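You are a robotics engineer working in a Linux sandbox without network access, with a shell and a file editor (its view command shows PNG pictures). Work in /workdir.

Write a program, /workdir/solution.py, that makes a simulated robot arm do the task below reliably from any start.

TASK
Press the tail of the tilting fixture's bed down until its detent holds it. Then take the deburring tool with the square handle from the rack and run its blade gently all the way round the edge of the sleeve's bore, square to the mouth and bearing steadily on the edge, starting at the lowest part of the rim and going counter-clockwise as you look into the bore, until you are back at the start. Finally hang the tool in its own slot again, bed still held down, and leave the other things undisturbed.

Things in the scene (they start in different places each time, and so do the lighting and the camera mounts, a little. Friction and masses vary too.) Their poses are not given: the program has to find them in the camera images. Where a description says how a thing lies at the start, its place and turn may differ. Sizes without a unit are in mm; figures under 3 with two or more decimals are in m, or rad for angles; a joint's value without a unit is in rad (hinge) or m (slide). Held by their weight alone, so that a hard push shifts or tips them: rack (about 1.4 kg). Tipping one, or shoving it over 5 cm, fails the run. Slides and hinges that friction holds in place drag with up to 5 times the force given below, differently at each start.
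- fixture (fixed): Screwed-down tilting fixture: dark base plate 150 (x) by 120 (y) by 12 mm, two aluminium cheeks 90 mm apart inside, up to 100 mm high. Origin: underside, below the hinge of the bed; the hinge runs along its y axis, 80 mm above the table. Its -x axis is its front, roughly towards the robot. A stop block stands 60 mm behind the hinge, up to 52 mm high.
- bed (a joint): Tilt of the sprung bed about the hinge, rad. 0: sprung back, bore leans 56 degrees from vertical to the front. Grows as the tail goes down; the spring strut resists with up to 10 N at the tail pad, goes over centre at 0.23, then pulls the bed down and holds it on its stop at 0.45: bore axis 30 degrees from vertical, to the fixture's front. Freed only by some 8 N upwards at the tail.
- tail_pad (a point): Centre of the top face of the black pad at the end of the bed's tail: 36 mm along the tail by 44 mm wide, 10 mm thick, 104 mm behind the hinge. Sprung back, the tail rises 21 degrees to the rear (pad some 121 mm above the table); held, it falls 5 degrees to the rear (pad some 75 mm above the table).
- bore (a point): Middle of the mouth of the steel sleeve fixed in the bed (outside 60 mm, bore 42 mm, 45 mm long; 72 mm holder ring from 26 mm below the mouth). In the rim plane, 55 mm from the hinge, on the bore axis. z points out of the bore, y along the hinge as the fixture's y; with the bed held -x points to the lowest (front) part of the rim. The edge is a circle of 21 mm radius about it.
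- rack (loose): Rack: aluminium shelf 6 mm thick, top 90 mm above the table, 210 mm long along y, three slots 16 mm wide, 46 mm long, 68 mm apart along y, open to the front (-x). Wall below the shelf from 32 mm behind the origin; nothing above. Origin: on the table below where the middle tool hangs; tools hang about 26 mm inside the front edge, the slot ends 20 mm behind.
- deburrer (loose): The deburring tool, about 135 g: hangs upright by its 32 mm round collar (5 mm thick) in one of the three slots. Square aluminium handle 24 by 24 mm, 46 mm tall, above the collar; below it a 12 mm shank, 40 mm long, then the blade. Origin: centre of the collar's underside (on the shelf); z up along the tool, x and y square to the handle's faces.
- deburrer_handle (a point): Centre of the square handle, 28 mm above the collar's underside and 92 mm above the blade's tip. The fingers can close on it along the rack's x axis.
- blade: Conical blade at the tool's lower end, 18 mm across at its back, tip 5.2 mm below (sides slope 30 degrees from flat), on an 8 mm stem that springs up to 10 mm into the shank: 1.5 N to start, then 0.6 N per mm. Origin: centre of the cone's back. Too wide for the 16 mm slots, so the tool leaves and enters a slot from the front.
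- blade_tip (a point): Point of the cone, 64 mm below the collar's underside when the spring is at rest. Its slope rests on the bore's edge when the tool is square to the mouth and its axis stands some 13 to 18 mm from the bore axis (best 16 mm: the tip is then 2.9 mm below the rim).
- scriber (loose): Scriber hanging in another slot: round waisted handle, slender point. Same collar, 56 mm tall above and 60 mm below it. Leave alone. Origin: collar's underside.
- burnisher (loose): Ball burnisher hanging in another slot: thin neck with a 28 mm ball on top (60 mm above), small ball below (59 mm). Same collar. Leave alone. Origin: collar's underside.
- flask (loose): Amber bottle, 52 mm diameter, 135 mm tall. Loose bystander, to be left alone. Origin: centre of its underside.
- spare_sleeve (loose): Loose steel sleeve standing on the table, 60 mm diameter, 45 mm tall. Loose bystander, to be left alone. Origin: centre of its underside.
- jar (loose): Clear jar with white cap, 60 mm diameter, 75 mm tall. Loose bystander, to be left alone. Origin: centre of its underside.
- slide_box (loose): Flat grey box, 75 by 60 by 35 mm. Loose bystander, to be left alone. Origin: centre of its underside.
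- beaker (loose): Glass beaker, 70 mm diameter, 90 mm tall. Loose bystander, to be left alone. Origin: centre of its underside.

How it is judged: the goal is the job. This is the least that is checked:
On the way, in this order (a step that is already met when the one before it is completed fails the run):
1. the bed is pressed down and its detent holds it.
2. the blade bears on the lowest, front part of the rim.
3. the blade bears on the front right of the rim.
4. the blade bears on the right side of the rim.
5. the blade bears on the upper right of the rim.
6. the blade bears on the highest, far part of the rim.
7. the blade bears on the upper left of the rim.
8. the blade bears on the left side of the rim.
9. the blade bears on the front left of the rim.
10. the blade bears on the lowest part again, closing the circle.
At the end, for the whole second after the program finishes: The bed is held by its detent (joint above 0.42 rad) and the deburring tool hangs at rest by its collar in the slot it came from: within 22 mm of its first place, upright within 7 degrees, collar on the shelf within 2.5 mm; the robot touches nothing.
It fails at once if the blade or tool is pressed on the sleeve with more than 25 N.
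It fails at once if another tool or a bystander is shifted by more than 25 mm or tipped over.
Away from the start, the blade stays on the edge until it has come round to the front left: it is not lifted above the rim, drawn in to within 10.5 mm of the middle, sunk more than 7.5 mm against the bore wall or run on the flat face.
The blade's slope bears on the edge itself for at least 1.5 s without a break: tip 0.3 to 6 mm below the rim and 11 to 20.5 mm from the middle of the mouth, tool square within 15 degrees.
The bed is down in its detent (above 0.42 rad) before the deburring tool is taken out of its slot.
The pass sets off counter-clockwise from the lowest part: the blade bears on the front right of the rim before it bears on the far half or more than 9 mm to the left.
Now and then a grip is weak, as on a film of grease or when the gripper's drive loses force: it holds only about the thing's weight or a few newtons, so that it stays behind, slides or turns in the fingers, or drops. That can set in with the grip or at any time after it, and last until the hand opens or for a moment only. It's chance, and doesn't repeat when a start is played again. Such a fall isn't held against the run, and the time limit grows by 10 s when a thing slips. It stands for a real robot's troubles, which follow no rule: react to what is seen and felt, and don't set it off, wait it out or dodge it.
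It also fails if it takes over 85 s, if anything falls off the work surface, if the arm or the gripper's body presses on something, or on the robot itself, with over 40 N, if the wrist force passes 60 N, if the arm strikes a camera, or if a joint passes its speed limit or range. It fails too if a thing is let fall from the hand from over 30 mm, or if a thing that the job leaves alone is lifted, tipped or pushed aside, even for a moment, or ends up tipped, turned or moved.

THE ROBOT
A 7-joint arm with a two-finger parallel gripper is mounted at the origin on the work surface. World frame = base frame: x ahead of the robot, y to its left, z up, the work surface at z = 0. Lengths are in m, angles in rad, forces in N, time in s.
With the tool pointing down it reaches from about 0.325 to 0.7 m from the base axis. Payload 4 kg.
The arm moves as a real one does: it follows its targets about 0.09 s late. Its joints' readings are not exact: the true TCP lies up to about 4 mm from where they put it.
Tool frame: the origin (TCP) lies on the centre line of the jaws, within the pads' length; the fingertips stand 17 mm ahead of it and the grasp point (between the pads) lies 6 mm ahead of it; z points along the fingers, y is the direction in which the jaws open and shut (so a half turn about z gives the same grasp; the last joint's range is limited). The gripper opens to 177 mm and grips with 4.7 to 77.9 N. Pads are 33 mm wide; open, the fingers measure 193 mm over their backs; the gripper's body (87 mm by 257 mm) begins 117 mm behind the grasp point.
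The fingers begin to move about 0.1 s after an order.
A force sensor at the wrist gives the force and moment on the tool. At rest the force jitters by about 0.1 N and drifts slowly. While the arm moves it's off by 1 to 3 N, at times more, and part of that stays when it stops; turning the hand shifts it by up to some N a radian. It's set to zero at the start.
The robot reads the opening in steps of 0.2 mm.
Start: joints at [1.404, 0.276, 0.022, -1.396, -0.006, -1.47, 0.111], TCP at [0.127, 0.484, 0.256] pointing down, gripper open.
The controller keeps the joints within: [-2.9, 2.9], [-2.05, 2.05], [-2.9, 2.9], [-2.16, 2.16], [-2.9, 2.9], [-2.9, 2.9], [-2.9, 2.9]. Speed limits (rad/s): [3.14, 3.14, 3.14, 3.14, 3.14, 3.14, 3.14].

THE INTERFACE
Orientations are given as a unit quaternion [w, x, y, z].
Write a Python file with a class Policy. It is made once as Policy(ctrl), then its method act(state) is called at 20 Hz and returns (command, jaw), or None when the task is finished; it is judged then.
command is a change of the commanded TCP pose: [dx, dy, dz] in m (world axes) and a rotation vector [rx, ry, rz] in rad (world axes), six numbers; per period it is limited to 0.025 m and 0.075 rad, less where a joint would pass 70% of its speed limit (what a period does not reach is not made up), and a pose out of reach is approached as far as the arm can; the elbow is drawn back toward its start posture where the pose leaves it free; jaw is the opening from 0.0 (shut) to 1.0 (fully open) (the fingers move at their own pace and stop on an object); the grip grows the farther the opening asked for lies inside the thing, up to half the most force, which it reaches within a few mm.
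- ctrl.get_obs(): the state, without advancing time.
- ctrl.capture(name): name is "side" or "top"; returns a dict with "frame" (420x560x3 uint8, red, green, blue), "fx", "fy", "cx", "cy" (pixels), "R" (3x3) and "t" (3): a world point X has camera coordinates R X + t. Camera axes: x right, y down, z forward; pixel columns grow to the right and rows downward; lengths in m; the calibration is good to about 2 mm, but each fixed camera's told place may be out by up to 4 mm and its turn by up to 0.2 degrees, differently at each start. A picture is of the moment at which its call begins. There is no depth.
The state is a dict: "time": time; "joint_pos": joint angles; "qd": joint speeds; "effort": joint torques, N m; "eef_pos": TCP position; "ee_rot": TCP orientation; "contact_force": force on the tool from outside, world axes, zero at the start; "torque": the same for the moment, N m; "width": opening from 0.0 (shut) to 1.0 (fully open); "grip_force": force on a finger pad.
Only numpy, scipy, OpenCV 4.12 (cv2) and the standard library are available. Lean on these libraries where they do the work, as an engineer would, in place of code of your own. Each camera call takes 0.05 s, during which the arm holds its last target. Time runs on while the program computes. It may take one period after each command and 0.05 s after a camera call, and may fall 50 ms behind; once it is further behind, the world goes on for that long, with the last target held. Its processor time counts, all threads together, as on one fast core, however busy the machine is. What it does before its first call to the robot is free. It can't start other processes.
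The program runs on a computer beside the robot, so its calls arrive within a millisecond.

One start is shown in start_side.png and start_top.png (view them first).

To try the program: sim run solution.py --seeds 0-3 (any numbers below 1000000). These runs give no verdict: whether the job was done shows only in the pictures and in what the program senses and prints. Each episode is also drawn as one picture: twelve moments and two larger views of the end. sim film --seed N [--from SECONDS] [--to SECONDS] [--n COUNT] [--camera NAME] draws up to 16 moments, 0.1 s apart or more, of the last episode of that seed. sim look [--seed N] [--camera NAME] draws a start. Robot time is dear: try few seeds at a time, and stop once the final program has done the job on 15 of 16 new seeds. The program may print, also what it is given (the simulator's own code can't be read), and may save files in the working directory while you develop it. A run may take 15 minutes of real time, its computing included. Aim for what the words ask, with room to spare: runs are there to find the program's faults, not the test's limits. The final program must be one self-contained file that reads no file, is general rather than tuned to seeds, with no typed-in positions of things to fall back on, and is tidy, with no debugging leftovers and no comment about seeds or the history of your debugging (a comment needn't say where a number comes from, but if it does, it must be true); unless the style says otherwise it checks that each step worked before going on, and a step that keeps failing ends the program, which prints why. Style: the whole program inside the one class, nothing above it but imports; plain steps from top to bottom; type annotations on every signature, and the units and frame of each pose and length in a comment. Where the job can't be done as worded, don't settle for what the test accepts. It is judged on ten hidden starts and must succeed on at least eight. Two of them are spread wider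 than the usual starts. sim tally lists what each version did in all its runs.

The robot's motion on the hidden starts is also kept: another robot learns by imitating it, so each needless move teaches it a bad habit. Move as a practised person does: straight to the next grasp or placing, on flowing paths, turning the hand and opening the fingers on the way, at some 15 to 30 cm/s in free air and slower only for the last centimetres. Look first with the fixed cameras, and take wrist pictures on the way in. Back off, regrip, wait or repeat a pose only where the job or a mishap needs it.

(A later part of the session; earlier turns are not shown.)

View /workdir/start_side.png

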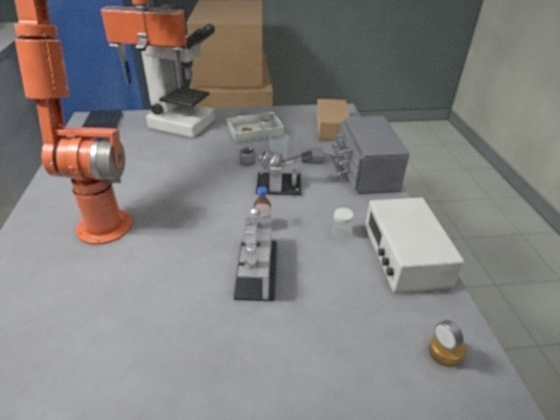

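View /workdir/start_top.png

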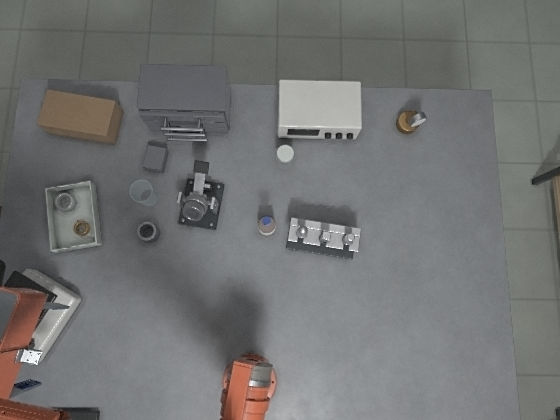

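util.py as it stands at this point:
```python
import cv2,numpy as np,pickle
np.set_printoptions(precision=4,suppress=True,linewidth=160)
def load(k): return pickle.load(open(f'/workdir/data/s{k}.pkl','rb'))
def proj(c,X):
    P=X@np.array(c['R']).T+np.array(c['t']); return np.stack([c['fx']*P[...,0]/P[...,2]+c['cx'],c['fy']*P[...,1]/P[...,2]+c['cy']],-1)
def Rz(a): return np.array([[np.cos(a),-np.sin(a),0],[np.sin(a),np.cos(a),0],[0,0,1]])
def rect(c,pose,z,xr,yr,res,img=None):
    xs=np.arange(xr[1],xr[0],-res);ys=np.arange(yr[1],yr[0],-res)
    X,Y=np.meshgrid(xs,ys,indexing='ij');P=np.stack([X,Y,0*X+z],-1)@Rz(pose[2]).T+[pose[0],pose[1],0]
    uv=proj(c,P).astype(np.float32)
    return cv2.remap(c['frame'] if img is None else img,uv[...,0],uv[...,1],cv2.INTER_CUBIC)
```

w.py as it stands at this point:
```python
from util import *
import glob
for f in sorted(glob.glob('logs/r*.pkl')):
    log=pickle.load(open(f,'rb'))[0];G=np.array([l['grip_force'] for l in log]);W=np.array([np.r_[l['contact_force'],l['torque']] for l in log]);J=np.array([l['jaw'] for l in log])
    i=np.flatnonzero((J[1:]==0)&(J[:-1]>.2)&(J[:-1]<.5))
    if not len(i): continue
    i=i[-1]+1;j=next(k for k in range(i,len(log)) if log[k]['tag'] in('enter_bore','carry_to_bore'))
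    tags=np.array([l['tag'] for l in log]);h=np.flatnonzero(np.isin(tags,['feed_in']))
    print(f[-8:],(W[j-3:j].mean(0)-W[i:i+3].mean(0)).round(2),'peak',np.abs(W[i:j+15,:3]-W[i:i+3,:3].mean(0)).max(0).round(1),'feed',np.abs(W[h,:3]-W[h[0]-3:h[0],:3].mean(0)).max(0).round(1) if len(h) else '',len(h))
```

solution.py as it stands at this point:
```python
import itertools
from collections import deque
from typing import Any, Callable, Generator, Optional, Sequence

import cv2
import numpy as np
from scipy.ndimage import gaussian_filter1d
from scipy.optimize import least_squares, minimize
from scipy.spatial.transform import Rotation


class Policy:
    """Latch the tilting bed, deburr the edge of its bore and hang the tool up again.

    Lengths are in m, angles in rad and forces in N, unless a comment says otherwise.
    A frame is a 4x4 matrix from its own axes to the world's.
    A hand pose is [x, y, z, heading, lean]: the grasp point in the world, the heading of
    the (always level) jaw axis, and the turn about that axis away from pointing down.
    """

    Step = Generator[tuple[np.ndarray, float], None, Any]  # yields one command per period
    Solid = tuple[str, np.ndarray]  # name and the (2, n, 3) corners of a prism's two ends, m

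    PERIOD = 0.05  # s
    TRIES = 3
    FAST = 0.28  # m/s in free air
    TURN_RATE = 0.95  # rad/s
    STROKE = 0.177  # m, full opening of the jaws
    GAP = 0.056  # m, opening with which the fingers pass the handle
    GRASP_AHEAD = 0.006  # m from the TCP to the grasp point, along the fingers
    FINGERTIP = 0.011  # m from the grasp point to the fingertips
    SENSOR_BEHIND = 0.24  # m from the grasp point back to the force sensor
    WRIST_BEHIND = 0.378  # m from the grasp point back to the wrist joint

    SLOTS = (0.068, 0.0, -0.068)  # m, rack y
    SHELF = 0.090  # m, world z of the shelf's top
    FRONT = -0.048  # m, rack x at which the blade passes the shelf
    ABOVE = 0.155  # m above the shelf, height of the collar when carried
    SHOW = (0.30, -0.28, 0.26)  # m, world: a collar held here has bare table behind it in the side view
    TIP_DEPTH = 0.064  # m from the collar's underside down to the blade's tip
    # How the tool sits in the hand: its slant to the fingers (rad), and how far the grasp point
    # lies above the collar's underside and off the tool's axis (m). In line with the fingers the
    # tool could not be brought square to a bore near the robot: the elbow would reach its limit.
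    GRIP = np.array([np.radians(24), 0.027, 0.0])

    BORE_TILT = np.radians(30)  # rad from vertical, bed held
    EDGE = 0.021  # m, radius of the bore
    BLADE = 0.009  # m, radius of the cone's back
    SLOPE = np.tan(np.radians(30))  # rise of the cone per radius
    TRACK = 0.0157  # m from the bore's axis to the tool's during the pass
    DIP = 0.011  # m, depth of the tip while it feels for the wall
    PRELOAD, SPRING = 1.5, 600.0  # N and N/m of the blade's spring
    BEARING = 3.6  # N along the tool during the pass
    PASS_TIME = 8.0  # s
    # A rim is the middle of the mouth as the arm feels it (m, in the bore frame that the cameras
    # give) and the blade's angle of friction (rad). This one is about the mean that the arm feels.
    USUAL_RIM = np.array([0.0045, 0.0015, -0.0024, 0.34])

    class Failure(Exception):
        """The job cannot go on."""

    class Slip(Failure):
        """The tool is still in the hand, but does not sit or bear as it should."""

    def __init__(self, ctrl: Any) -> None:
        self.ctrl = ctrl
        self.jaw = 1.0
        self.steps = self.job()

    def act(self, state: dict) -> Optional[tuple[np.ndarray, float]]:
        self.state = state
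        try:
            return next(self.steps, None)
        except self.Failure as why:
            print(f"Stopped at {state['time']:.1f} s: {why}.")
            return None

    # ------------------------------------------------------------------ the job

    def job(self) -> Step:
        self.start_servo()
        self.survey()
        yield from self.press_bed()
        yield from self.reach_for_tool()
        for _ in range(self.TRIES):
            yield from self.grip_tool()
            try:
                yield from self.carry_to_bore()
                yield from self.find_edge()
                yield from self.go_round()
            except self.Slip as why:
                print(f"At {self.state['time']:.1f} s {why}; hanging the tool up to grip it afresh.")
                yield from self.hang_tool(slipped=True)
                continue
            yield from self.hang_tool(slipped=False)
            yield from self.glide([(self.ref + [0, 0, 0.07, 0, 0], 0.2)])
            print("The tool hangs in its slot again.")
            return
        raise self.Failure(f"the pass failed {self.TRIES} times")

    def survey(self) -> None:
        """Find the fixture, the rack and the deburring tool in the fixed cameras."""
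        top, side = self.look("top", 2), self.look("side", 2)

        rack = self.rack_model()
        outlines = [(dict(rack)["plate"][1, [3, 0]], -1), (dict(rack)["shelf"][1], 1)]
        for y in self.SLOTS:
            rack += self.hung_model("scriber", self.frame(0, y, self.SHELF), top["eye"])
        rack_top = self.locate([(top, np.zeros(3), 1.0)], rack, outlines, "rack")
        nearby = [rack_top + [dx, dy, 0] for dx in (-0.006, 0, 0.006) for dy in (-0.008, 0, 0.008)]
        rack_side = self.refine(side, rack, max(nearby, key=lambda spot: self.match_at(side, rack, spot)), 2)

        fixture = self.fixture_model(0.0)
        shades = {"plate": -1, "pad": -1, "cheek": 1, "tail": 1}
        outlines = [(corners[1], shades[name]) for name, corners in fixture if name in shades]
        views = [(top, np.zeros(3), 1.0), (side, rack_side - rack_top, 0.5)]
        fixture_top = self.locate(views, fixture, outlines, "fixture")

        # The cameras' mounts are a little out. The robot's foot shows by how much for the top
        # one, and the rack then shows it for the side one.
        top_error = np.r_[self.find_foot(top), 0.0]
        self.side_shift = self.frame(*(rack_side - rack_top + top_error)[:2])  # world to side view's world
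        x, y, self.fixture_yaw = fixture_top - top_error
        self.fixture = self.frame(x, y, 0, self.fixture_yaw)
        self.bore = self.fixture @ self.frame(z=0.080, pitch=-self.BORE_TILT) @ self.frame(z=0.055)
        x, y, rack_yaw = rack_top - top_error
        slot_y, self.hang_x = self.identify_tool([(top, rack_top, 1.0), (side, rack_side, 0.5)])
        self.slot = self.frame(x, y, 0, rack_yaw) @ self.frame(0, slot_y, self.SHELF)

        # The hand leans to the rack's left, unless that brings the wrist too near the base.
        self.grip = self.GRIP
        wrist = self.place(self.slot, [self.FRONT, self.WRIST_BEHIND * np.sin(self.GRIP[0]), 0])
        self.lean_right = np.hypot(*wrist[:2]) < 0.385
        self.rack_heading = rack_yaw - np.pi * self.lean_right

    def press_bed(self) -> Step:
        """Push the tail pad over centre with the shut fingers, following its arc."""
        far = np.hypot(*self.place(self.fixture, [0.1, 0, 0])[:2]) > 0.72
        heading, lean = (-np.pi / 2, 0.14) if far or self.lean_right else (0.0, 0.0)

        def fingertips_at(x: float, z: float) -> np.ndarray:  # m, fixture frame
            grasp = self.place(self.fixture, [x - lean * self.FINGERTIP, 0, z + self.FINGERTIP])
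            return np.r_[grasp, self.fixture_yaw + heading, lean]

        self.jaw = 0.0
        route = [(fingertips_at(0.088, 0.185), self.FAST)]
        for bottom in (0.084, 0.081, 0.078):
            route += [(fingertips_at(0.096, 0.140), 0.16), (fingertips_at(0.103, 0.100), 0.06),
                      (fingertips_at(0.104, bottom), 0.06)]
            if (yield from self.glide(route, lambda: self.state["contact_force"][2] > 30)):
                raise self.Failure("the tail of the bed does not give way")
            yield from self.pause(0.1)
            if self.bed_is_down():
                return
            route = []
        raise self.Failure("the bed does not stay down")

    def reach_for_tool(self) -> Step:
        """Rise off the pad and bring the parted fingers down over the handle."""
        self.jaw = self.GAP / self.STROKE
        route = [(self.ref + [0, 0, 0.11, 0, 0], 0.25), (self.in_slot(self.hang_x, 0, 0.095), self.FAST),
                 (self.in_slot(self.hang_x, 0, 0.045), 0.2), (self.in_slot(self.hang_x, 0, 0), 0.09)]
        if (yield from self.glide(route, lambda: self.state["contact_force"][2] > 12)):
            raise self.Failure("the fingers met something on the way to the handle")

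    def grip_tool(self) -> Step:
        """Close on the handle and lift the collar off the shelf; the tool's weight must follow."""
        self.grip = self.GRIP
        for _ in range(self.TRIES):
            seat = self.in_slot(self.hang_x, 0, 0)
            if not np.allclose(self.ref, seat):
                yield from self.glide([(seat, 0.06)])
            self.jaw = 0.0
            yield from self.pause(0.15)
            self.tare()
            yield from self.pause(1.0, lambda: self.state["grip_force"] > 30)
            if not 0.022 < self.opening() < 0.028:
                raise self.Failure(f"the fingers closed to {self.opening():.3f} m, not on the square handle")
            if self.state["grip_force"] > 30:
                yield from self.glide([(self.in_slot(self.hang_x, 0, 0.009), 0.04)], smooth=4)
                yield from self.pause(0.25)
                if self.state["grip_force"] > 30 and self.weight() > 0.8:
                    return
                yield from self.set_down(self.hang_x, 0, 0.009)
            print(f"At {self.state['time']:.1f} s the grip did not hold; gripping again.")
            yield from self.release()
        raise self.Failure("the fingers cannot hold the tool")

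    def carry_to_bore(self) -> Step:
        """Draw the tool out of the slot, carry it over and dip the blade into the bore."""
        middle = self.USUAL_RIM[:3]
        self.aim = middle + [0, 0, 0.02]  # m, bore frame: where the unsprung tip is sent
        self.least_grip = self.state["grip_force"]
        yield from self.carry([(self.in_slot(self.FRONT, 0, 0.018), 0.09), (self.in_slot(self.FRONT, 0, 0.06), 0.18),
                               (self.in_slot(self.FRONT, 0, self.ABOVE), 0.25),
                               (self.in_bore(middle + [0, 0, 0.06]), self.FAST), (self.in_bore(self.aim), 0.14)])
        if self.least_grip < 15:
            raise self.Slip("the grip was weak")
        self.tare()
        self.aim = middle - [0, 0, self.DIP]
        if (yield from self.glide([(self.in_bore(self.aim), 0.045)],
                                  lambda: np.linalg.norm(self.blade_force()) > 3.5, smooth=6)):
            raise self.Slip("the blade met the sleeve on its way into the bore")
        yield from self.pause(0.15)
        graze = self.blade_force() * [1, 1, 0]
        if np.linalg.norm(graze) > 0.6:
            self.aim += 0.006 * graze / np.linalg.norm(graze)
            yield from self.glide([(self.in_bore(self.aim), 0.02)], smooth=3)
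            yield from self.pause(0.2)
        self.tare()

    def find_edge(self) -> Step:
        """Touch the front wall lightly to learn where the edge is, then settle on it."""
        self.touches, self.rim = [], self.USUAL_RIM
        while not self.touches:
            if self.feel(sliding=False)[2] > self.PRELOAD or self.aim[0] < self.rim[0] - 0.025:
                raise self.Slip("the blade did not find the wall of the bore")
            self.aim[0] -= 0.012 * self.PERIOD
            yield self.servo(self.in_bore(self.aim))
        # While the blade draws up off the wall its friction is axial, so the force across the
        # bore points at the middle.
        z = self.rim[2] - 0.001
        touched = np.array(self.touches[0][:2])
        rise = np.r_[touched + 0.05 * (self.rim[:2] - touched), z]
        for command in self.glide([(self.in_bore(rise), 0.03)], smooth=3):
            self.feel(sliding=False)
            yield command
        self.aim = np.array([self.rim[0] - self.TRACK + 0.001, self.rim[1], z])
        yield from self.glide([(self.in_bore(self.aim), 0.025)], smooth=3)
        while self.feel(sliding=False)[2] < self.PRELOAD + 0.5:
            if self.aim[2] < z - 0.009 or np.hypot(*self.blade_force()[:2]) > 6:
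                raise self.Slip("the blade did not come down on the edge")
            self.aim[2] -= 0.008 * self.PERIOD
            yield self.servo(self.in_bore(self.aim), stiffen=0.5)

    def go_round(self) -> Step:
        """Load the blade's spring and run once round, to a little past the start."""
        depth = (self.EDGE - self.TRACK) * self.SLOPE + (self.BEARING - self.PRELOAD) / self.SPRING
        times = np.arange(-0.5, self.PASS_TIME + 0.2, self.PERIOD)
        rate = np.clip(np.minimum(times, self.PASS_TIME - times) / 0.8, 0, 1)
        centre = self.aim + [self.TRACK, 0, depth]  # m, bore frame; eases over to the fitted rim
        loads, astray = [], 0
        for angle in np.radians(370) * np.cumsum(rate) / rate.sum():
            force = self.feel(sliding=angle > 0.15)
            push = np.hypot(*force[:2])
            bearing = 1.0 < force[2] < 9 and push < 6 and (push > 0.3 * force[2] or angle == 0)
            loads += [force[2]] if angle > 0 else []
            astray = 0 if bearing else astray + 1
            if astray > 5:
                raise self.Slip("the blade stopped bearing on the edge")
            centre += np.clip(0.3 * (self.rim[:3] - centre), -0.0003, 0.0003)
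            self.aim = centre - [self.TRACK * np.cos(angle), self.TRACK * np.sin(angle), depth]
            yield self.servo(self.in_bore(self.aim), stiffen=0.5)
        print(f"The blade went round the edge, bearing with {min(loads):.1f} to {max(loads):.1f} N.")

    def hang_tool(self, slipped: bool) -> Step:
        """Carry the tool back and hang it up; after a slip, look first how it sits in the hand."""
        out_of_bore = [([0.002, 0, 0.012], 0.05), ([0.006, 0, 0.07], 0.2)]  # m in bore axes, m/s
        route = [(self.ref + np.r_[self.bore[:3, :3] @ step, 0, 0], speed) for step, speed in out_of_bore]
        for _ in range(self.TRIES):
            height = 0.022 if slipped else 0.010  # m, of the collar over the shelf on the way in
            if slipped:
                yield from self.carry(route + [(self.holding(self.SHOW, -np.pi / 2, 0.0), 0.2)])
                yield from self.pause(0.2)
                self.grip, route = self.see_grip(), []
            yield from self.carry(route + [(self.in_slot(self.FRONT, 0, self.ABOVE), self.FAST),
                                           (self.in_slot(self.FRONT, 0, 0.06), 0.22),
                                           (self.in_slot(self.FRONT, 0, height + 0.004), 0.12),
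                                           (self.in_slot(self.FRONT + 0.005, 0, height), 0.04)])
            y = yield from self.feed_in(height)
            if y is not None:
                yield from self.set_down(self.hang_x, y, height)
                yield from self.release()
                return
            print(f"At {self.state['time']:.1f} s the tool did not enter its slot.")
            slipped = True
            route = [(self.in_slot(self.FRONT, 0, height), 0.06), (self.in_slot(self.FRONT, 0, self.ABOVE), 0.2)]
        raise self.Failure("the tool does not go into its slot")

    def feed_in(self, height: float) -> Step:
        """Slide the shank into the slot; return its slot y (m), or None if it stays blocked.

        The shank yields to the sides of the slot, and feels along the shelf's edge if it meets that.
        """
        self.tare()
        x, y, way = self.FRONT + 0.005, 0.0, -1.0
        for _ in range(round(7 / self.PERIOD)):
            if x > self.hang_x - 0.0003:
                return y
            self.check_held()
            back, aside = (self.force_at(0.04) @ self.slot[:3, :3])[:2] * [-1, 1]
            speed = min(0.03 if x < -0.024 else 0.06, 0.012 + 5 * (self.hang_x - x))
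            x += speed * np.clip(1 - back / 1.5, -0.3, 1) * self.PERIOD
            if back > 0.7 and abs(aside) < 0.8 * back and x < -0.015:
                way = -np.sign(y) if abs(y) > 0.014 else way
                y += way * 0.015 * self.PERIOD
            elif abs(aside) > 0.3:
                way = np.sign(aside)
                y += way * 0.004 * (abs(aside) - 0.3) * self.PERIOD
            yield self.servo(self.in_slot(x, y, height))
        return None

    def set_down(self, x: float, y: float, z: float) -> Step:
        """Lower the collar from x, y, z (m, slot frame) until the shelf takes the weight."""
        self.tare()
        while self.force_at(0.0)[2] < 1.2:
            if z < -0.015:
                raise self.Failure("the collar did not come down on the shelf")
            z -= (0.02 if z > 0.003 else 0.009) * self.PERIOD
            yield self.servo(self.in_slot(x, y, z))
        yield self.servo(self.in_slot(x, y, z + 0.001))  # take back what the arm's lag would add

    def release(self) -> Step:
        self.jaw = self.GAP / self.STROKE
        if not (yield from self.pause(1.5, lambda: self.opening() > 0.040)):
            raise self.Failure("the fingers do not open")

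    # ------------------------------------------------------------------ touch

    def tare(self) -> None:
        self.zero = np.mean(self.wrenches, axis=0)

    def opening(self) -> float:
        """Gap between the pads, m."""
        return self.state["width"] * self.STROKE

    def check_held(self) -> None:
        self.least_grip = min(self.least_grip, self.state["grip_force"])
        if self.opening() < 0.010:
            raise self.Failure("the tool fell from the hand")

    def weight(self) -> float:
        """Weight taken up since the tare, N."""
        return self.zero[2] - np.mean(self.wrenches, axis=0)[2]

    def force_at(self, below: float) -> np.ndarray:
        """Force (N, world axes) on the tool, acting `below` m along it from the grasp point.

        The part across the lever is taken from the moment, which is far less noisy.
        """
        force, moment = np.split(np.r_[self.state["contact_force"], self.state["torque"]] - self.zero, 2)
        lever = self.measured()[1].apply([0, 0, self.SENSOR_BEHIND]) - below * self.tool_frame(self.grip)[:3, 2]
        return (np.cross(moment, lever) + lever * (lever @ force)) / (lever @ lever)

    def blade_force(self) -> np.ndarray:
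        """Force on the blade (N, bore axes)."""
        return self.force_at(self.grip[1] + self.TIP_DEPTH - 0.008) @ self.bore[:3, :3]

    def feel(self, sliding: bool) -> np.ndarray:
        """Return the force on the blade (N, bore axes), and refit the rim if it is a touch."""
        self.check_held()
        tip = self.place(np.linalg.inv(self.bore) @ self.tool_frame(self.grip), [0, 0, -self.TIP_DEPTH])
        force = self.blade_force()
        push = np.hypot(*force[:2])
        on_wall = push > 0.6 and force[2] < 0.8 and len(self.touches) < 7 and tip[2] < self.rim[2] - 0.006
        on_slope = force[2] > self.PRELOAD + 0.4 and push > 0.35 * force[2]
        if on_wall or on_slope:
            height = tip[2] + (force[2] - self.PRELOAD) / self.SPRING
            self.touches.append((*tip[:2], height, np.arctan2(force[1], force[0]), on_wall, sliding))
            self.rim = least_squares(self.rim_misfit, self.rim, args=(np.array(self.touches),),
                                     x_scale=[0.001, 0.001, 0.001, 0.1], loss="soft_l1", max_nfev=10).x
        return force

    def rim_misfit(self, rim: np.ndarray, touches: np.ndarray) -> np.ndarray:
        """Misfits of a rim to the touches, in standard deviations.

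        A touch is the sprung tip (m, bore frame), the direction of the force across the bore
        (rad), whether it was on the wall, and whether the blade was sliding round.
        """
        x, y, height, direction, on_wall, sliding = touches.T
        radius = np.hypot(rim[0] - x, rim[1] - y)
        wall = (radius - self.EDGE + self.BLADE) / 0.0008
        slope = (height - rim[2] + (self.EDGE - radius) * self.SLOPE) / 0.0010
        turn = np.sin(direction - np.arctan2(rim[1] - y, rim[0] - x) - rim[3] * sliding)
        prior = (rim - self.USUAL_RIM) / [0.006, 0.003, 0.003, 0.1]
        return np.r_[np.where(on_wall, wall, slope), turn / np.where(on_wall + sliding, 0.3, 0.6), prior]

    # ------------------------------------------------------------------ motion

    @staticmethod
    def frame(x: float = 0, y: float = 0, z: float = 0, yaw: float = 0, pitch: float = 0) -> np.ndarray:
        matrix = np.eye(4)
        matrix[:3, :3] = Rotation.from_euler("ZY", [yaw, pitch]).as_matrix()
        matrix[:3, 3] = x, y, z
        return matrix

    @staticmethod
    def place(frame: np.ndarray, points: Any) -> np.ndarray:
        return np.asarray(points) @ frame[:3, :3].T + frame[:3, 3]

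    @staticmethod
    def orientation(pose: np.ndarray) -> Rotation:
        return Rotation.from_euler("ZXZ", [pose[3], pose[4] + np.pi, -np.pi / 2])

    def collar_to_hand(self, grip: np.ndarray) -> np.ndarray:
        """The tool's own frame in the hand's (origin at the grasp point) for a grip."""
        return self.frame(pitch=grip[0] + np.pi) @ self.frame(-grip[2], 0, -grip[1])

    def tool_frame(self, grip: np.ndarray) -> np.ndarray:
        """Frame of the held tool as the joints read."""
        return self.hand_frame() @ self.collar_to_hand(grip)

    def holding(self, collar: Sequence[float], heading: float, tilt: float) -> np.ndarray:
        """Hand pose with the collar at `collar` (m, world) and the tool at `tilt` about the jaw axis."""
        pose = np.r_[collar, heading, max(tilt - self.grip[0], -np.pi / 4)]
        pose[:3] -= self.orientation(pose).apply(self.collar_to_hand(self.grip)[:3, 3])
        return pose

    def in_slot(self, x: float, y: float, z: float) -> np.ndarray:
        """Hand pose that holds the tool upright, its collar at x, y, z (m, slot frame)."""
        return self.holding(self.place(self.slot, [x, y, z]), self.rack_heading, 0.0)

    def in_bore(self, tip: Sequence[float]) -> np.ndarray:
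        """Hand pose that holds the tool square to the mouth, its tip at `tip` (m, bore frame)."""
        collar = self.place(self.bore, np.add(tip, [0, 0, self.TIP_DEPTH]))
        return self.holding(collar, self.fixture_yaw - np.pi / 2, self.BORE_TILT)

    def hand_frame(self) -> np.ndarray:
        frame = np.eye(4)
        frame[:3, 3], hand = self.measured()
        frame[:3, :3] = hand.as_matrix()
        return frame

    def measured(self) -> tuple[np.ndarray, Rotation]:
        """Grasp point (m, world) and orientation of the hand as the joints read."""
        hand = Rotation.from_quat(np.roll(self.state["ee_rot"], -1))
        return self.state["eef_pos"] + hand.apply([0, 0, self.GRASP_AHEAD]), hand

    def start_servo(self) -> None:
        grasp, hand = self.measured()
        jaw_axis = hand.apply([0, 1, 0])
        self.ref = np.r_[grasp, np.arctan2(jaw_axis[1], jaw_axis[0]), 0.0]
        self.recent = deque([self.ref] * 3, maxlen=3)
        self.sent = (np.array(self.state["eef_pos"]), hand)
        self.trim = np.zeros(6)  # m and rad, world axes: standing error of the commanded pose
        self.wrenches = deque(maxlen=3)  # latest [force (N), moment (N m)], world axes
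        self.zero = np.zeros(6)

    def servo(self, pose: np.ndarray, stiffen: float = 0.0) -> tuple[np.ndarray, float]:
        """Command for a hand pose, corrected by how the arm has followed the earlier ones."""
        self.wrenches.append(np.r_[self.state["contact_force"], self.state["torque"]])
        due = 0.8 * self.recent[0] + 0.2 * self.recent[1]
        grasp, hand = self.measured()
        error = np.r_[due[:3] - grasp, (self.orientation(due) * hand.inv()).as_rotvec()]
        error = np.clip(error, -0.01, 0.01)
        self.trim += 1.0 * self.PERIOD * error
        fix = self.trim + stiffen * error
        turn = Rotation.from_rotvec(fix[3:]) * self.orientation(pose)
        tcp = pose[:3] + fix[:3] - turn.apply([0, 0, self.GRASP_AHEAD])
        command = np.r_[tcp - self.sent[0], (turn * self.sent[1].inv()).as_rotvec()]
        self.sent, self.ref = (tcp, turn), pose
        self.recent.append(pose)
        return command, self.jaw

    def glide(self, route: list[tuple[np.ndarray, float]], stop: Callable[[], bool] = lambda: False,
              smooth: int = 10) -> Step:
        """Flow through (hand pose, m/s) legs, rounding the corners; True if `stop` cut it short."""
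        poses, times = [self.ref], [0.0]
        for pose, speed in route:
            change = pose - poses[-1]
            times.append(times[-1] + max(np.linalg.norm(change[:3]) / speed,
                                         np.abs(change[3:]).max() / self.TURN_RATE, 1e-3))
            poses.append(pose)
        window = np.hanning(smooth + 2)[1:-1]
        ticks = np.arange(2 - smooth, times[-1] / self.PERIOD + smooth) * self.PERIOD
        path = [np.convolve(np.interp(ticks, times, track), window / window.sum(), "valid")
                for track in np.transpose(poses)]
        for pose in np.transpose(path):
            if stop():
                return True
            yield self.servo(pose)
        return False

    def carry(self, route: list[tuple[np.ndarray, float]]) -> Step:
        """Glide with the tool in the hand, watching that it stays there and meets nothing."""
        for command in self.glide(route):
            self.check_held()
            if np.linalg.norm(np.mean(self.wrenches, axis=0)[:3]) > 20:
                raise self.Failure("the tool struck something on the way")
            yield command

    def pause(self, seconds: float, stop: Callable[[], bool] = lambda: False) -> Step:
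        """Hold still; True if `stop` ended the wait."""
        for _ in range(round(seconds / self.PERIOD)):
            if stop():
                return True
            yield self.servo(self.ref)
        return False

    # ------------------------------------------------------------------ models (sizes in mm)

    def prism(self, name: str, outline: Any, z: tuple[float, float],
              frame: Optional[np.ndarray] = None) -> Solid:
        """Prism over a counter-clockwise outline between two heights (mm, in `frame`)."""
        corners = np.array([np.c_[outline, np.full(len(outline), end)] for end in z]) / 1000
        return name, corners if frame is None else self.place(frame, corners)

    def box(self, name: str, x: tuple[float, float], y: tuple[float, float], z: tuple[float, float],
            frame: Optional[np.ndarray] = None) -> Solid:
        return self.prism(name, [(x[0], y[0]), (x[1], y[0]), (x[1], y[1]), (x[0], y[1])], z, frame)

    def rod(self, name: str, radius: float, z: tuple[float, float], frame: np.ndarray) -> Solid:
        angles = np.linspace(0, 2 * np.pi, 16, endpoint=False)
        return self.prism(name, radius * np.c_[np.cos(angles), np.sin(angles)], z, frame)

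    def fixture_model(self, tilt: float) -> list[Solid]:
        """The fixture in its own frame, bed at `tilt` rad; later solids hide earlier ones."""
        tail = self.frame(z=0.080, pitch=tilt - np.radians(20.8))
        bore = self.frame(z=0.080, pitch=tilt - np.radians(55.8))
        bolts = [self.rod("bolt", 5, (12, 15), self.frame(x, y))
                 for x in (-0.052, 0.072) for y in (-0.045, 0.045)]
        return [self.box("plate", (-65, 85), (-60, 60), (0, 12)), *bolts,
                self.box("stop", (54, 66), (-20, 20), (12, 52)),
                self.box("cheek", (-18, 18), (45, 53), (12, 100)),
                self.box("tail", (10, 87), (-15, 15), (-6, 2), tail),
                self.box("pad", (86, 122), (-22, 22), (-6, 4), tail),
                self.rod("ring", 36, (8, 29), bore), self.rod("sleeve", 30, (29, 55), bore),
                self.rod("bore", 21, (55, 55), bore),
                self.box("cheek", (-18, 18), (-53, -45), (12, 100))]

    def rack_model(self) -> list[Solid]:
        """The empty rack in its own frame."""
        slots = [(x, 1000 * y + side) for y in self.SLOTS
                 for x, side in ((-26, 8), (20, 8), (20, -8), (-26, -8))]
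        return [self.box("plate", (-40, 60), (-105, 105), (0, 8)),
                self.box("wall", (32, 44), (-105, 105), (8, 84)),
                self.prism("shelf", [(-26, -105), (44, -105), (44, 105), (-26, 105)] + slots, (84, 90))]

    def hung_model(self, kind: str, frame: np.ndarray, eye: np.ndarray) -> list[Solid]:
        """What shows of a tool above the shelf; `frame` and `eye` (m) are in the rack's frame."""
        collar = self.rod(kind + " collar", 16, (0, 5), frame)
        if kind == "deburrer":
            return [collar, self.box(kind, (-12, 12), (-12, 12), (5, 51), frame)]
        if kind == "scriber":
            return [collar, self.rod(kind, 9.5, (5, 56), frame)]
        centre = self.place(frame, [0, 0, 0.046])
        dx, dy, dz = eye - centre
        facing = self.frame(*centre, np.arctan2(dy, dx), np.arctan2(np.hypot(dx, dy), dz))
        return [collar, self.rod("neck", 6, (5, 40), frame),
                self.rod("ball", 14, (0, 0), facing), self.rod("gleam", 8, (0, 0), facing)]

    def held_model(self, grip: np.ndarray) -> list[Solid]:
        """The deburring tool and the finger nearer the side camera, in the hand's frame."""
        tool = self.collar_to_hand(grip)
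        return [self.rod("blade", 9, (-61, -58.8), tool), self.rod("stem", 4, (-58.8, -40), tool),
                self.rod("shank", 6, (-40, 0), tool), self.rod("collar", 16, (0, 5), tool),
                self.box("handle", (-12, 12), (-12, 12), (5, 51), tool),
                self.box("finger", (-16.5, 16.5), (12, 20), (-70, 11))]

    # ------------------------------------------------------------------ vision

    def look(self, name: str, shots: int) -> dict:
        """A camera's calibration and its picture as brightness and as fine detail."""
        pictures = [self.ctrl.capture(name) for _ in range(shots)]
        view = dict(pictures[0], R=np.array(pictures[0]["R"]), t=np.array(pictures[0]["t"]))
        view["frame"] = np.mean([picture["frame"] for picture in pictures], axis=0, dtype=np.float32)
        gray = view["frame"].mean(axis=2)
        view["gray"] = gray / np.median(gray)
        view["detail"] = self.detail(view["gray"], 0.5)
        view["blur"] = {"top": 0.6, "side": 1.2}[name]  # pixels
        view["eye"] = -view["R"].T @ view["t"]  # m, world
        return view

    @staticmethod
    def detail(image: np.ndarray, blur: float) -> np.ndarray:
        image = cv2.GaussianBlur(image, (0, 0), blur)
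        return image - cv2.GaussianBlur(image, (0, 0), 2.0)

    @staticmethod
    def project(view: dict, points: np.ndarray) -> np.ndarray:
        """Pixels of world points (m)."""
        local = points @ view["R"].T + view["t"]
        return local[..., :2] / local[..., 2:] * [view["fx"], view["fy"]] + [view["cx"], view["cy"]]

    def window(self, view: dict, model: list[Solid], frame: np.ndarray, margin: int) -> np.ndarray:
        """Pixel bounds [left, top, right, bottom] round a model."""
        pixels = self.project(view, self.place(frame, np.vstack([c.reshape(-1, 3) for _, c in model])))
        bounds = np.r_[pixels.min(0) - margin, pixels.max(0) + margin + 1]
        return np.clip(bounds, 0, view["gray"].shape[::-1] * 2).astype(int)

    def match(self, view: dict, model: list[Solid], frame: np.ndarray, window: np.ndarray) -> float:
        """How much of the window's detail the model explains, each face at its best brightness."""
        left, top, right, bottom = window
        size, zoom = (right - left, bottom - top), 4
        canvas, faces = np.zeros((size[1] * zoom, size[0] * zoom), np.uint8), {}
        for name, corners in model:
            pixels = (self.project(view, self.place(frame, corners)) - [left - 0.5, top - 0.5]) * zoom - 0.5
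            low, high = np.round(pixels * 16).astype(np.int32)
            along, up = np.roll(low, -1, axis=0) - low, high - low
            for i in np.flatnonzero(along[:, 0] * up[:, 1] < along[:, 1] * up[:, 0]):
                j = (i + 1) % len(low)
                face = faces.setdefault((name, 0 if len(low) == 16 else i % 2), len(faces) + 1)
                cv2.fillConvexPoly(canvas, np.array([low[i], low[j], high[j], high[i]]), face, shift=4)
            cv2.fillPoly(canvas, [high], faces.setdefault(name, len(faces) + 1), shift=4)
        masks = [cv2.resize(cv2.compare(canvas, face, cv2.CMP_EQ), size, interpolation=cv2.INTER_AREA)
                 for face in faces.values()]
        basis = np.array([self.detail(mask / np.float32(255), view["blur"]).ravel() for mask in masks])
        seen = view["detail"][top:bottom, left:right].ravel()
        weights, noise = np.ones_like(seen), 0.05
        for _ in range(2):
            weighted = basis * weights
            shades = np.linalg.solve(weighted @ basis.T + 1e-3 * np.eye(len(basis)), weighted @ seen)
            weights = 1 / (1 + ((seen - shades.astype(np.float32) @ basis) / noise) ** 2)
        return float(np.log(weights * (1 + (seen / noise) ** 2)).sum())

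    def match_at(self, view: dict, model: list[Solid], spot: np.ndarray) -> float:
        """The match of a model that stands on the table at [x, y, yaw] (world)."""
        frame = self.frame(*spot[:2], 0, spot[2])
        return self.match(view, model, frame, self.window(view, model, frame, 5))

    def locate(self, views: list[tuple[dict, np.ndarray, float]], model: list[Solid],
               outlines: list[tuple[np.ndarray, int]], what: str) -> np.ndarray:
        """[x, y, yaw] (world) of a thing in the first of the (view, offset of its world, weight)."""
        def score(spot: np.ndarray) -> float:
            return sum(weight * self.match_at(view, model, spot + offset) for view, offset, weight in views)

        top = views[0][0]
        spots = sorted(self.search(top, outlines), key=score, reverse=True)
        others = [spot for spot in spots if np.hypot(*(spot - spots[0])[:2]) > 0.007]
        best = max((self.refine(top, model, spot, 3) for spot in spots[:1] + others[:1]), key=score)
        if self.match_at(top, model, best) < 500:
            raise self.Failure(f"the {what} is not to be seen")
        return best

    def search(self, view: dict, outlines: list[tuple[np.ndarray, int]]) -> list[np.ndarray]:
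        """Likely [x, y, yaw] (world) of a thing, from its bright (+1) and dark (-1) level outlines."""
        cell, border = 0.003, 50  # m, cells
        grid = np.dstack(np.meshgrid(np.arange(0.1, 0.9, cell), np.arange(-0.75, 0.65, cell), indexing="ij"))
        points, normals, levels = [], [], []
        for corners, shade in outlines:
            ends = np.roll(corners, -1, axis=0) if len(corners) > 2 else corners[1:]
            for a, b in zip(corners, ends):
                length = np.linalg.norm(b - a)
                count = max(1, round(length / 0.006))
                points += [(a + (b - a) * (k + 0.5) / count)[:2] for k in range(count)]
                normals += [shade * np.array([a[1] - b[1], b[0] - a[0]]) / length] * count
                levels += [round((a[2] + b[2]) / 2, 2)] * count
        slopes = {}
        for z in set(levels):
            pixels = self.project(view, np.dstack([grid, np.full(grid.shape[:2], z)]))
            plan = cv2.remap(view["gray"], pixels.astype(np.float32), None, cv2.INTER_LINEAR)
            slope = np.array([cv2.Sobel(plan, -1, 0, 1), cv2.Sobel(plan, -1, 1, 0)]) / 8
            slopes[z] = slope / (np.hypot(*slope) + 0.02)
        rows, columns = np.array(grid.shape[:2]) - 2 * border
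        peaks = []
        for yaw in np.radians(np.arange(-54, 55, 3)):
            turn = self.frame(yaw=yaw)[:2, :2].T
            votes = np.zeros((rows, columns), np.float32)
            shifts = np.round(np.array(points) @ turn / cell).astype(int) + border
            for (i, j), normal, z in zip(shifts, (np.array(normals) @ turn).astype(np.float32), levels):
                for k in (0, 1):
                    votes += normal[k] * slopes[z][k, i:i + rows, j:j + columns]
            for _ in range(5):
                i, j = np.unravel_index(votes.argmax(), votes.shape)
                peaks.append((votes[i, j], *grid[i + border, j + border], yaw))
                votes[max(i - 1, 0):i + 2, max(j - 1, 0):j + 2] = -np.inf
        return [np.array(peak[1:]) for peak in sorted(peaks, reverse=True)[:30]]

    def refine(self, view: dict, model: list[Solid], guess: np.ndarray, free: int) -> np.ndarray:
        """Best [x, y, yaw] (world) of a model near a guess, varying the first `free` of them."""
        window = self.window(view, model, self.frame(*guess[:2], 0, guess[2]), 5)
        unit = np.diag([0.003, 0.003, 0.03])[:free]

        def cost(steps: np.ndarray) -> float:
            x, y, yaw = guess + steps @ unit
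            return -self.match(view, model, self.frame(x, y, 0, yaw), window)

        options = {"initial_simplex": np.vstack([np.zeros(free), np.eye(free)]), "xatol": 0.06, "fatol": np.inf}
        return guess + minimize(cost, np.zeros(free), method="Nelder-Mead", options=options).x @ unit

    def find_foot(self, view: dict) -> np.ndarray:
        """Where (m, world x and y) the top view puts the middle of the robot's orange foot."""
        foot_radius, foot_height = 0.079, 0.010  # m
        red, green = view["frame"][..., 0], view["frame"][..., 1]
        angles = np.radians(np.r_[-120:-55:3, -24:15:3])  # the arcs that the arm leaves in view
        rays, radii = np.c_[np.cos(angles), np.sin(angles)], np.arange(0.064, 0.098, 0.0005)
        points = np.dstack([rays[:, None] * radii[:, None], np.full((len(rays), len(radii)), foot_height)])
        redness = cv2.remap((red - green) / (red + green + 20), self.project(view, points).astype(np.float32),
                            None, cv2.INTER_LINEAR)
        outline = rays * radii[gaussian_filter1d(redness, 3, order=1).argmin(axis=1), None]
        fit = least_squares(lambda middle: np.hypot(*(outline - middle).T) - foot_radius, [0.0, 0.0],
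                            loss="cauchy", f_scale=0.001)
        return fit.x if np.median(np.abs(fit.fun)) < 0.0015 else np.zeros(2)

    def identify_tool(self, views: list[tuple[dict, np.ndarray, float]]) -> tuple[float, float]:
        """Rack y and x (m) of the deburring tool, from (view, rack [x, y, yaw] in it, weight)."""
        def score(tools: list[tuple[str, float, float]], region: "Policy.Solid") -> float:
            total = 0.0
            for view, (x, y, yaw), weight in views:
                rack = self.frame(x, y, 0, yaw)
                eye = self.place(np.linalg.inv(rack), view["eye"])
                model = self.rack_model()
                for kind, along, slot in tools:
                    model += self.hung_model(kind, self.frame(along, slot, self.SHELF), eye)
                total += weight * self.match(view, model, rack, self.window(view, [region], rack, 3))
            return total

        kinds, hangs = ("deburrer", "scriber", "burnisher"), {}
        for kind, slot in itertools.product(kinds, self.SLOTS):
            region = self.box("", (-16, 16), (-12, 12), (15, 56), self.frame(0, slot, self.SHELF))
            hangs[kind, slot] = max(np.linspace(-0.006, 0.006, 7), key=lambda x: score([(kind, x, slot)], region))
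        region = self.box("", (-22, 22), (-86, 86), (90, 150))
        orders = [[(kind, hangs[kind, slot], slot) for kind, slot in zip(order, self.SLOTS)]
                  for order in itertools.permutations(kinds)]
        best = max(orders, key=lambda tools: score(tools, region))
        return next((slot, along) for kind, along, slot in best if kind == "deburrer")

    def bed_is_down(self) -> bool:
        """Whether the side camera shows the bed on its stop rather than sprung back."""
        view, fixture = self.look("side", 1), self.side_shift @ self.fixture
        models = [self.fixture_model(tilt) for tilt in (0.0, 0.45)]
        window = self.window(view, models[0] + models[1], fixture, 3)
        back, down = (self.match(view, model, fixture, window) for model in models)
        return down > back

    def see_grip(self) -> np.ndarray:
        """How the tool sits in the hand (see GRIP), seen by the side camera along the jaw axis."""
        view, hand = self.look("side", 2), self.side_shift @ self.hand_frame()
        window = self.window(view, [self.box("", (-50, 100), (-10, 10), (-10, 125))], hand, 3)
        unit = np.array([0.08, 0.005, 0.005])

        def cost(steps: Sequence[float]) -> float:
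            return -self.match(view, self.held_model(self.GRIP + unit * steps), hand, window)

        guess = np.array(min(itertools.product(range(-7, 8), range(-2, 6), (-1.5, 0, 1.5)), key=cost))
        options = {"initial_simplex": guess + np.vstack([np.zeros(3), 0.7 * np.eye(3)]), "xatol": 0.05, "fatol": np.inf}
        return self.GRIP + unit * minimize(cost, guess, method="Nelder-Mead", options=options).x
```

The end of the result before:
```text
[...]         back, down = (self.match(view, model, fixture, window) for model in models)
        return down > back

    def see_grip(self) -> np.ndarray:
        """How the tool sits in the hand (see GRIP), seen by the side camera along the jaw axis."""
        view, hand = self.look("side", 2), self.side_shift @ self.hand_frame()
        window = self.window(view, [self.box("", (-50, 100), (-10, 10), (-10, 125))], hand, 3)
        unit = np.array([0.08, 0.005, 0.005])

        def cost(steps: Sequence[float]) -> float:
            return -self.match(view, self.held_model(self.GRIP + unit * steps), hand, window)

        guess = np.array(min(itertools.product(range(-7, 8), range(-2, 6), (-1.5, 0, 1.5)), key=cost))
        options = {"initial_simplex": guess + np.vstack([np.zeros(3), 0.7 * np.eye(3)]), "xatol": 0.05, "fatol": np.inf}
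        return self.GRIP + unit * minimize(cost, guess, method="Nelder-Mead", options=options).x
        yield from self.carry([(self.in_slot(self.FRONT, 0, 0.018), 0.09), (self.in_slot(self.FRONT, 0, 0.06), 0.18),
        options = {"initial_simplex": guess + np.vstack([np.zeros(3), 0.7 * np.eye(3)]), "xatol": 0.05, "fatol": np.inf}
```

```bash
cd /workdir; python3 - <<'E'
s=open('solution.py').read()
def rep(a,b):
    global s
    assert a in s,a
    s=s.replace(a,b)
rep('''0.018), 0.09), (self.in_slot(self.FRONT, 0, 0.06), 0.18),
''','''0.018), 0.09),
                               (self.in_slot(self.FRONT, 0, 0.06), 0.18),
''')
rep('''self.FAST), (self.in_bore(self.aim), 0.14)])''','''self.FAST),
                               (self.in_bore(self.aim), 0.14)])''')
rep('''        options = {"initial_simplex": guess + np.vstack([np.zeros(3), 0.7 * np.eye(3)]), "xatol": 0.05, "fatol": np.inf}
        return self.GRIP + unit * minimize(cost, guess, method="Nelder-Mead", options=options).x''','''        return self.GRIP + unit * self.descend(cost, guess)''')
rep('''        options = {"initial_simplex": np.vstack([np.zeros(free), np.eye(free)]), "xatol": 0.06, "fatol": np.inf}
        return guess + minimize(cost, np.zeros(free), method="Nelder-Mead", options=options).x @ unit
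''','''        return guess + self.descend(cost, np.zeros(free)) @ unit

    @staticmethod
    def descend(cost: Callable[[np.ndarray], float], start: np.ndarray) -> np.ndarray:
        """Nearest minimum of a cost whose arguments are scaled to steps of about one."""
        simplex = np.vstack([start, start + np.eye(len(start))])
        options = {"initial_simplex": simplex, "xatol": 0.06, "fatol": np.inf}
        return minimize(cost, start, method="Nelder-Mead", options=options).x
''')
rep("unit = np.diag([0.003, 0.003, 0.03])[:free]","unit = np.diag([0.003, 0.003, 0.03])[:free]  # m, m, rad")
rep("unit = np.array([0.08, 0.005, 0.005])","unit = np.array([0.08, 0.005, 0.005])  # rad, m, m")
rep('''    A frame is a 4x4 matrix from its own axes to the world's.
''','''    A frame is a 4x4 matrix from its own axes to the world's. The fixture, bore and rack frames
    are those of the task; the slot frame is the rack's, moved to the shelf's top at the tool's slot.
''')
rep('''away from pointing down.
''','''away from pointing down.
    A route is a list of legs, each a hand pose and the speed (m/s) at which to go there.
''')
rep("        for bottom in (0.084, 0.081, 0.078):\n","        for bottom in (0.084, 0.081, 0.078):  # m above the table; lower on each try\n")
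rep('''        far = np.hypot''','''        # Leaning outwards gains reach, and takes the hand halfway round to a flipped grip.
        far = np.hypot''')
rep('''        for y in self.SLOTS:
            rack +=''','''        for y in self.SLOTS:  # stand-ins, until the tools are told apart
            rack +=''')
rep("        z = self.rim[2] - 0.001\n","        z = self.rim[2] - 0.001  # m, bore frame: the tip just below the rim\n")
rep("        x, y, way = self.FRONT + 0.005, 0.0, -1.0\n","        x, y, way = self.FRONT + 0.005, 0.0, -1.0  # m in the slot frame; sense of the search along y\n")
rep('''        due = 0.8 * self.recent[0] + 0.2 * self.recent[1]
''','''        due = 0.8 * self.recent[0] + 0.2 * self.recent[1]  # where the lagging arm should be by now
''')
rep('''        """Command for a hand pose, corrected by how the arm has followed the earlier ones."""''','''        """Command for a hand pose, trimmed by the arm's standing error and `stiffen` of its present one."""''')
open('solution.py','w').write(s)
E
cat > bd.py <<'E'
from util import *
from solution import Policy
import glob
class C:
    def __init__(s,p): s.p=p
    def capture(s,n): return s.p
o=[]
for f in sorted(glob.glob('logs/r*.pkl')):
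    log,pics,info=pickle.load(open(f,'rb'))
    if 'side_shift' not in info: continue
    r=[]
    for i in(2,4):
        p=Policy(C(pics[i][2]));p.side_shift=info['side_shift'];p.fixture=info['fixture'];v=[];m=p.match;p.match=lambda *a:(v.append(m(*a)),v[-1])[1];p.bed_is_down();r.append(v[1]-v[0])
    o.append(r)
o=np.array(o);print(len(o),'sprung back',np.sort(o[:,0])[[0,-3,-2,-1]],'down',np.sort(o[:,1])[[0,1,2,3,-1]])
E
OMP_NUM_THREADS=1 python3 bd.py; sed -i 's/^MODES.*/MODES=[(8,42,0),(36,27,0)]/' x_skew.py; python3 mkdev.py x_skew.py; sim run dev.py --seeds 210,203 | grep -v printed; rmdir logs/lock*
```

```text
54 sprung back [-723.086   -42.8334  -37.8235  103.0774] down [ 27.014   62.5499  72.2407  83.7469 659.0005]
seed 210: ran (52.54 s, 3.34 s of it while the program computed)
  peaks (forces smoothed over 0.04 s; joint_speed as a share of its limit): {'wrist_N': 7.74, 'joint_speed': 0.24}
    TRUE (36, 27, 0)
    weight 1.85
    At 15.9 s the blade met the sleeve on its way into the bore; hanging the tool up to grip it afresh.
    seen grip 35.6 [22.5 -0.2]
    weight 1.72
    The blade went round the edge, bearing with 3.1 to 4.2 N.
    The tool hangs in its slot again.
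    /workdir/logs/r219446018.pkl fix [0.556 0.079 0.095] slot [ 0.346 -0.277 -3.241  0.002] rim [  2.8  -0.1  -1.6 300.2]
    grip [38.8 23.9] [38.9 23.9]
    pass r 14.6..17.0 Fa 3.1..4.1 ratio 0.45..0.78 jointmargin 0.46
seed 203: ran (51.89 s, 3.24 s of it while the program computed)
  peaks (forces smoothed over 0.04 s; joint_speed as a share of its limit): {'wrist_N': 8.7, 'joint_speed': 0.55}
    TRUE (8, 42, 0)
    weight 1.41
    At 14.9 s the blade met the sleeve on its way into the bore; hanging the tool up to grip it afresh.
    seen grip 6.5 [39.5 -0.9]
    weight 1.15
    The blade went round the edge, bearing with 2.7 to 4.3 N.
    The tool hangs in its slot again.
    /workdir/logs/r219449026.pkl fix [ 0.496  0.158 -0.216] slot [ 0.412 -0.268 -0.105  0.004] rim [  1.   -0.1   0.6 411.6]
    grip [38.6 24.6] [38.9 25. ]
    pass r 15.3..17.3 Fa 2.7..4.3 ratio 0.48..0.81 jointmargin 0.17
seed 203 drawn, picture: /workdir/pics/film_165_203.png
seed 210 drawn, picture: /workdir/pics/film_165_210.png
2 run
```

```bash
cd /workdir; python3 - <<'E'
s=open('solution.py').read()
def rep(a,b):
    global s
    assert a in s,a
    s=s.replace(a,b)
rep('''            if (yield from self.glide(route, lambda: self.state["contact_force"][2] > 30)):
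                raise self.Failure("the tail of the bed does not give way")
            yield from self.pause(0.1)
            if self.bed_is_down():
                return
''','''            resistance = 0.0
            for command in self.glide(route):
                resistance = max(resistance, self.state["contact_force"][2])
                if resistance > 30:
                    raise self.Failure("the tail of the bed does not give way")
                yield command
            yield from self.pause(0.1)
            # If the pad was felt to resist and then drop away, the camera need only not gainsay it.
            dropped_away = self.state["contact_force"][2] < resistance - 4
            if self.bed_looks_down() > (-100 if dropped_away else 0):
                return
''')
rep('''    def bed_is_down(self) -> bool:
        """Whether the side camera shows the bed on its stop rather than sprung back."""''','''    def bed_looks_down(self) -> float:
        """By how much the side view matches the bed on its stop better than the bed sprung back."""''')
rep("return down > back","return down - back")
open('solution.py','w').write(s)
E
python3 -m pyflakes solution.py 2>/dev/null; awk 'length>116' solution.py; sim run solution.py --seeds 300-307 | grep -v -e printed | sed 's/(forces smoothed.*limit)//'
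```

```bash
cd /workdir; sim run solution.py --seeds 308-315 | grep -v -e printed | sed 's/(forces smoothed.*limit)//'
```

```text
seed 300: ran (35.61 s, 1.81 s of it while the program computed)
  peaks : {'wrist_N': 8.96, 'joint_speed': 0.51}
    The blade went round the edge, bearing with 3.1 to 4.4 N.
    The tool hangs in its slot again.
seed 301: ran (32.66 s, 1.86 s of it while the program computed)
  peaks : {'wrist_N': 8.15, 'joint_speed': 0.41}
    The blade went round the edge, bearing with 3.0 to 4.3 N.
    The tool hangs in its slot again.
seed 302: ran (35.17 s, 1.67 s of it while the program computed)
  peaks : {'wrist_N': 7.44, 'joint_speed': 0.28}
    The blade went round the edge, bearing with 3.1 to 4.4 N.
    The tool hangs in its slot again.
seed 303: ran (34.71 s, 1.86 s of it while the program computed)
  peaks : {'wrist_N': 8.2, 'joint_speed': 0.53}
    The blade went round the edge, bearing with 3.1 to 4.4 N.
    The tool hangs in its slot again.
seed 304: ran (33.69 s, 1.94 s of it while the program computed)
  peaks : {'wrist_N': 9.04, 'joint_speed': 0.47}
    The blade went round the edge, bearing with 2.9 to 4.4 N.
    The tool hangs in its slot again.
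seed 305: ran (35.43 s, 1.82 s of it while the program computed)
  peaks : {'wrist_N': 7.55, 'joint_speed': 0.21}
    The blade went round the edge, bearing with 3.2 to 4.6 N.
    The tool hangs in its slot again.
seed 306: ran (33.84 s, 2.09 s of it while the program computed)
  peaks : {'wrist_N': 9.3, 'joint_speed': 0.39}
    The blade went round the edge, bearing with 3.1 to 4.3 N.
    The tool hangs in its slot again.
seed 307: ran (33.27 s, 1.88 s of it while the program computed)
  peaks : {'wrist_N': 8.56, 'joint_speed': 0.45}
    The blade went round the edge, bearing with 3.1 to 4.4 N.
    The tool hangs in its slot again.
seed 300 drawn, picture: /workdir/pics/film_173_300.png
seed 301 drawn, picture: /workdir/pics/film_173_301.png
seed 302 drawn, picture: /workdir/pics/film_173_302.png
seed 303 drawn, picture: /workdir/pics/film_173_303.png
seed 304 drawn, picture: /workdir/pics/film_173_304.png
seed 305 drawn, picture: /workdir/pics/film_173_305.png
seed 306 drawn, picture: /workdir/pics/film_173_306.png
seed 307 drawn, picture: /workdir/pics/film_173_307.png
8 run
```

```text
seed 308: ran (34.9 s, 1.8 s of it while the program computed)
  peaks : {'wrist_N': 9.46, 'joint_speed': 0.49}
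    The blade went round the edge, bearing with 3.1 to 4.3 N.
    The tool hangs in its slot again.
seed 309: ran (33.71 s, 1.86 s of it while the program computed)
  peaks : {'wrist_N': 8.53, 'joint_speed': 0.39}
    The blade went round the edge, bearing with 2.8 to 4.4 N.
    The tool hangs in its slot again.
seed 310: ran (34.94 s, 1.94 s of it while the program computed)
  peaks : {'wrist_N': 8.4, 'joint_speed': 0.43}
    The blade went round the edge, bearing with 3.0 to 4.4 N.
    The tool hangs in its slot again.
seed 311: ran (36.32 s, 2.02 s of it while the program computed)
  peaks : {'wrist_N': 7.59, 'joint_speed': 0.22}
    The blade went round the edge, bearing with 3.0 to 4.3 N.
    The tool hangs in its slot again.
seed 312: ran (37.49 s, 2.09 s of it while the program computed)
  peaks : {'wrist_N': 8.35, 'joint_speed': 0.45}
    The blade went round the edge, bearing with 2.8 to 4.4 N.
    The tool hangs in its slot again.
seed 313: ran (34.52 s, 1.82 s of it while the program computed)
  peaks : {'wrist_N': 8.99, 'joint_speed': 0.47}
    The blade went round the edge, bearing with 3.1 to 4.1 N.
    The tool hangs in its slot again.
seed 314: ran (33.51 s, 1.71 s of it while the program computed)
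  peaks : {'wrist_N': 9.03, 'joint_speed': 0.43}
    The blade went round the edge, bearing with 3.0 to 4.2 N.
    The tool hangs in its slot again.
seed 315: ran (33.58 s, 1.78 s of it while the program computed)
  peaks : {'wrist_N': 7.97, 'joint_speed': 0.42}
    The blade went round the edge, bearing with 3.1 to 4.2 N.
    The tool hangs in its slot again.
seed 308 drawn, picture: /workdir/pics/film_181_308.png
seed 309 drawn, picture: /workdir/pics/film_181_309.png
seed 310 drawn, picture: /workdir/pics/film_181_310.png
seed 311 drawn, picture: /workdir/pics/film_181_311.png
seed 312 drawn, picture: /workdir/pics/film_181_312.png
seed 313 drawn, picture: /workdir/pics/film_181_313.png
seed 314 drawn, picture: /workdir/pics/film_181_314.png
seed 315 drawn, picture: /workdir/pics/film_181_315.png
8 run
```

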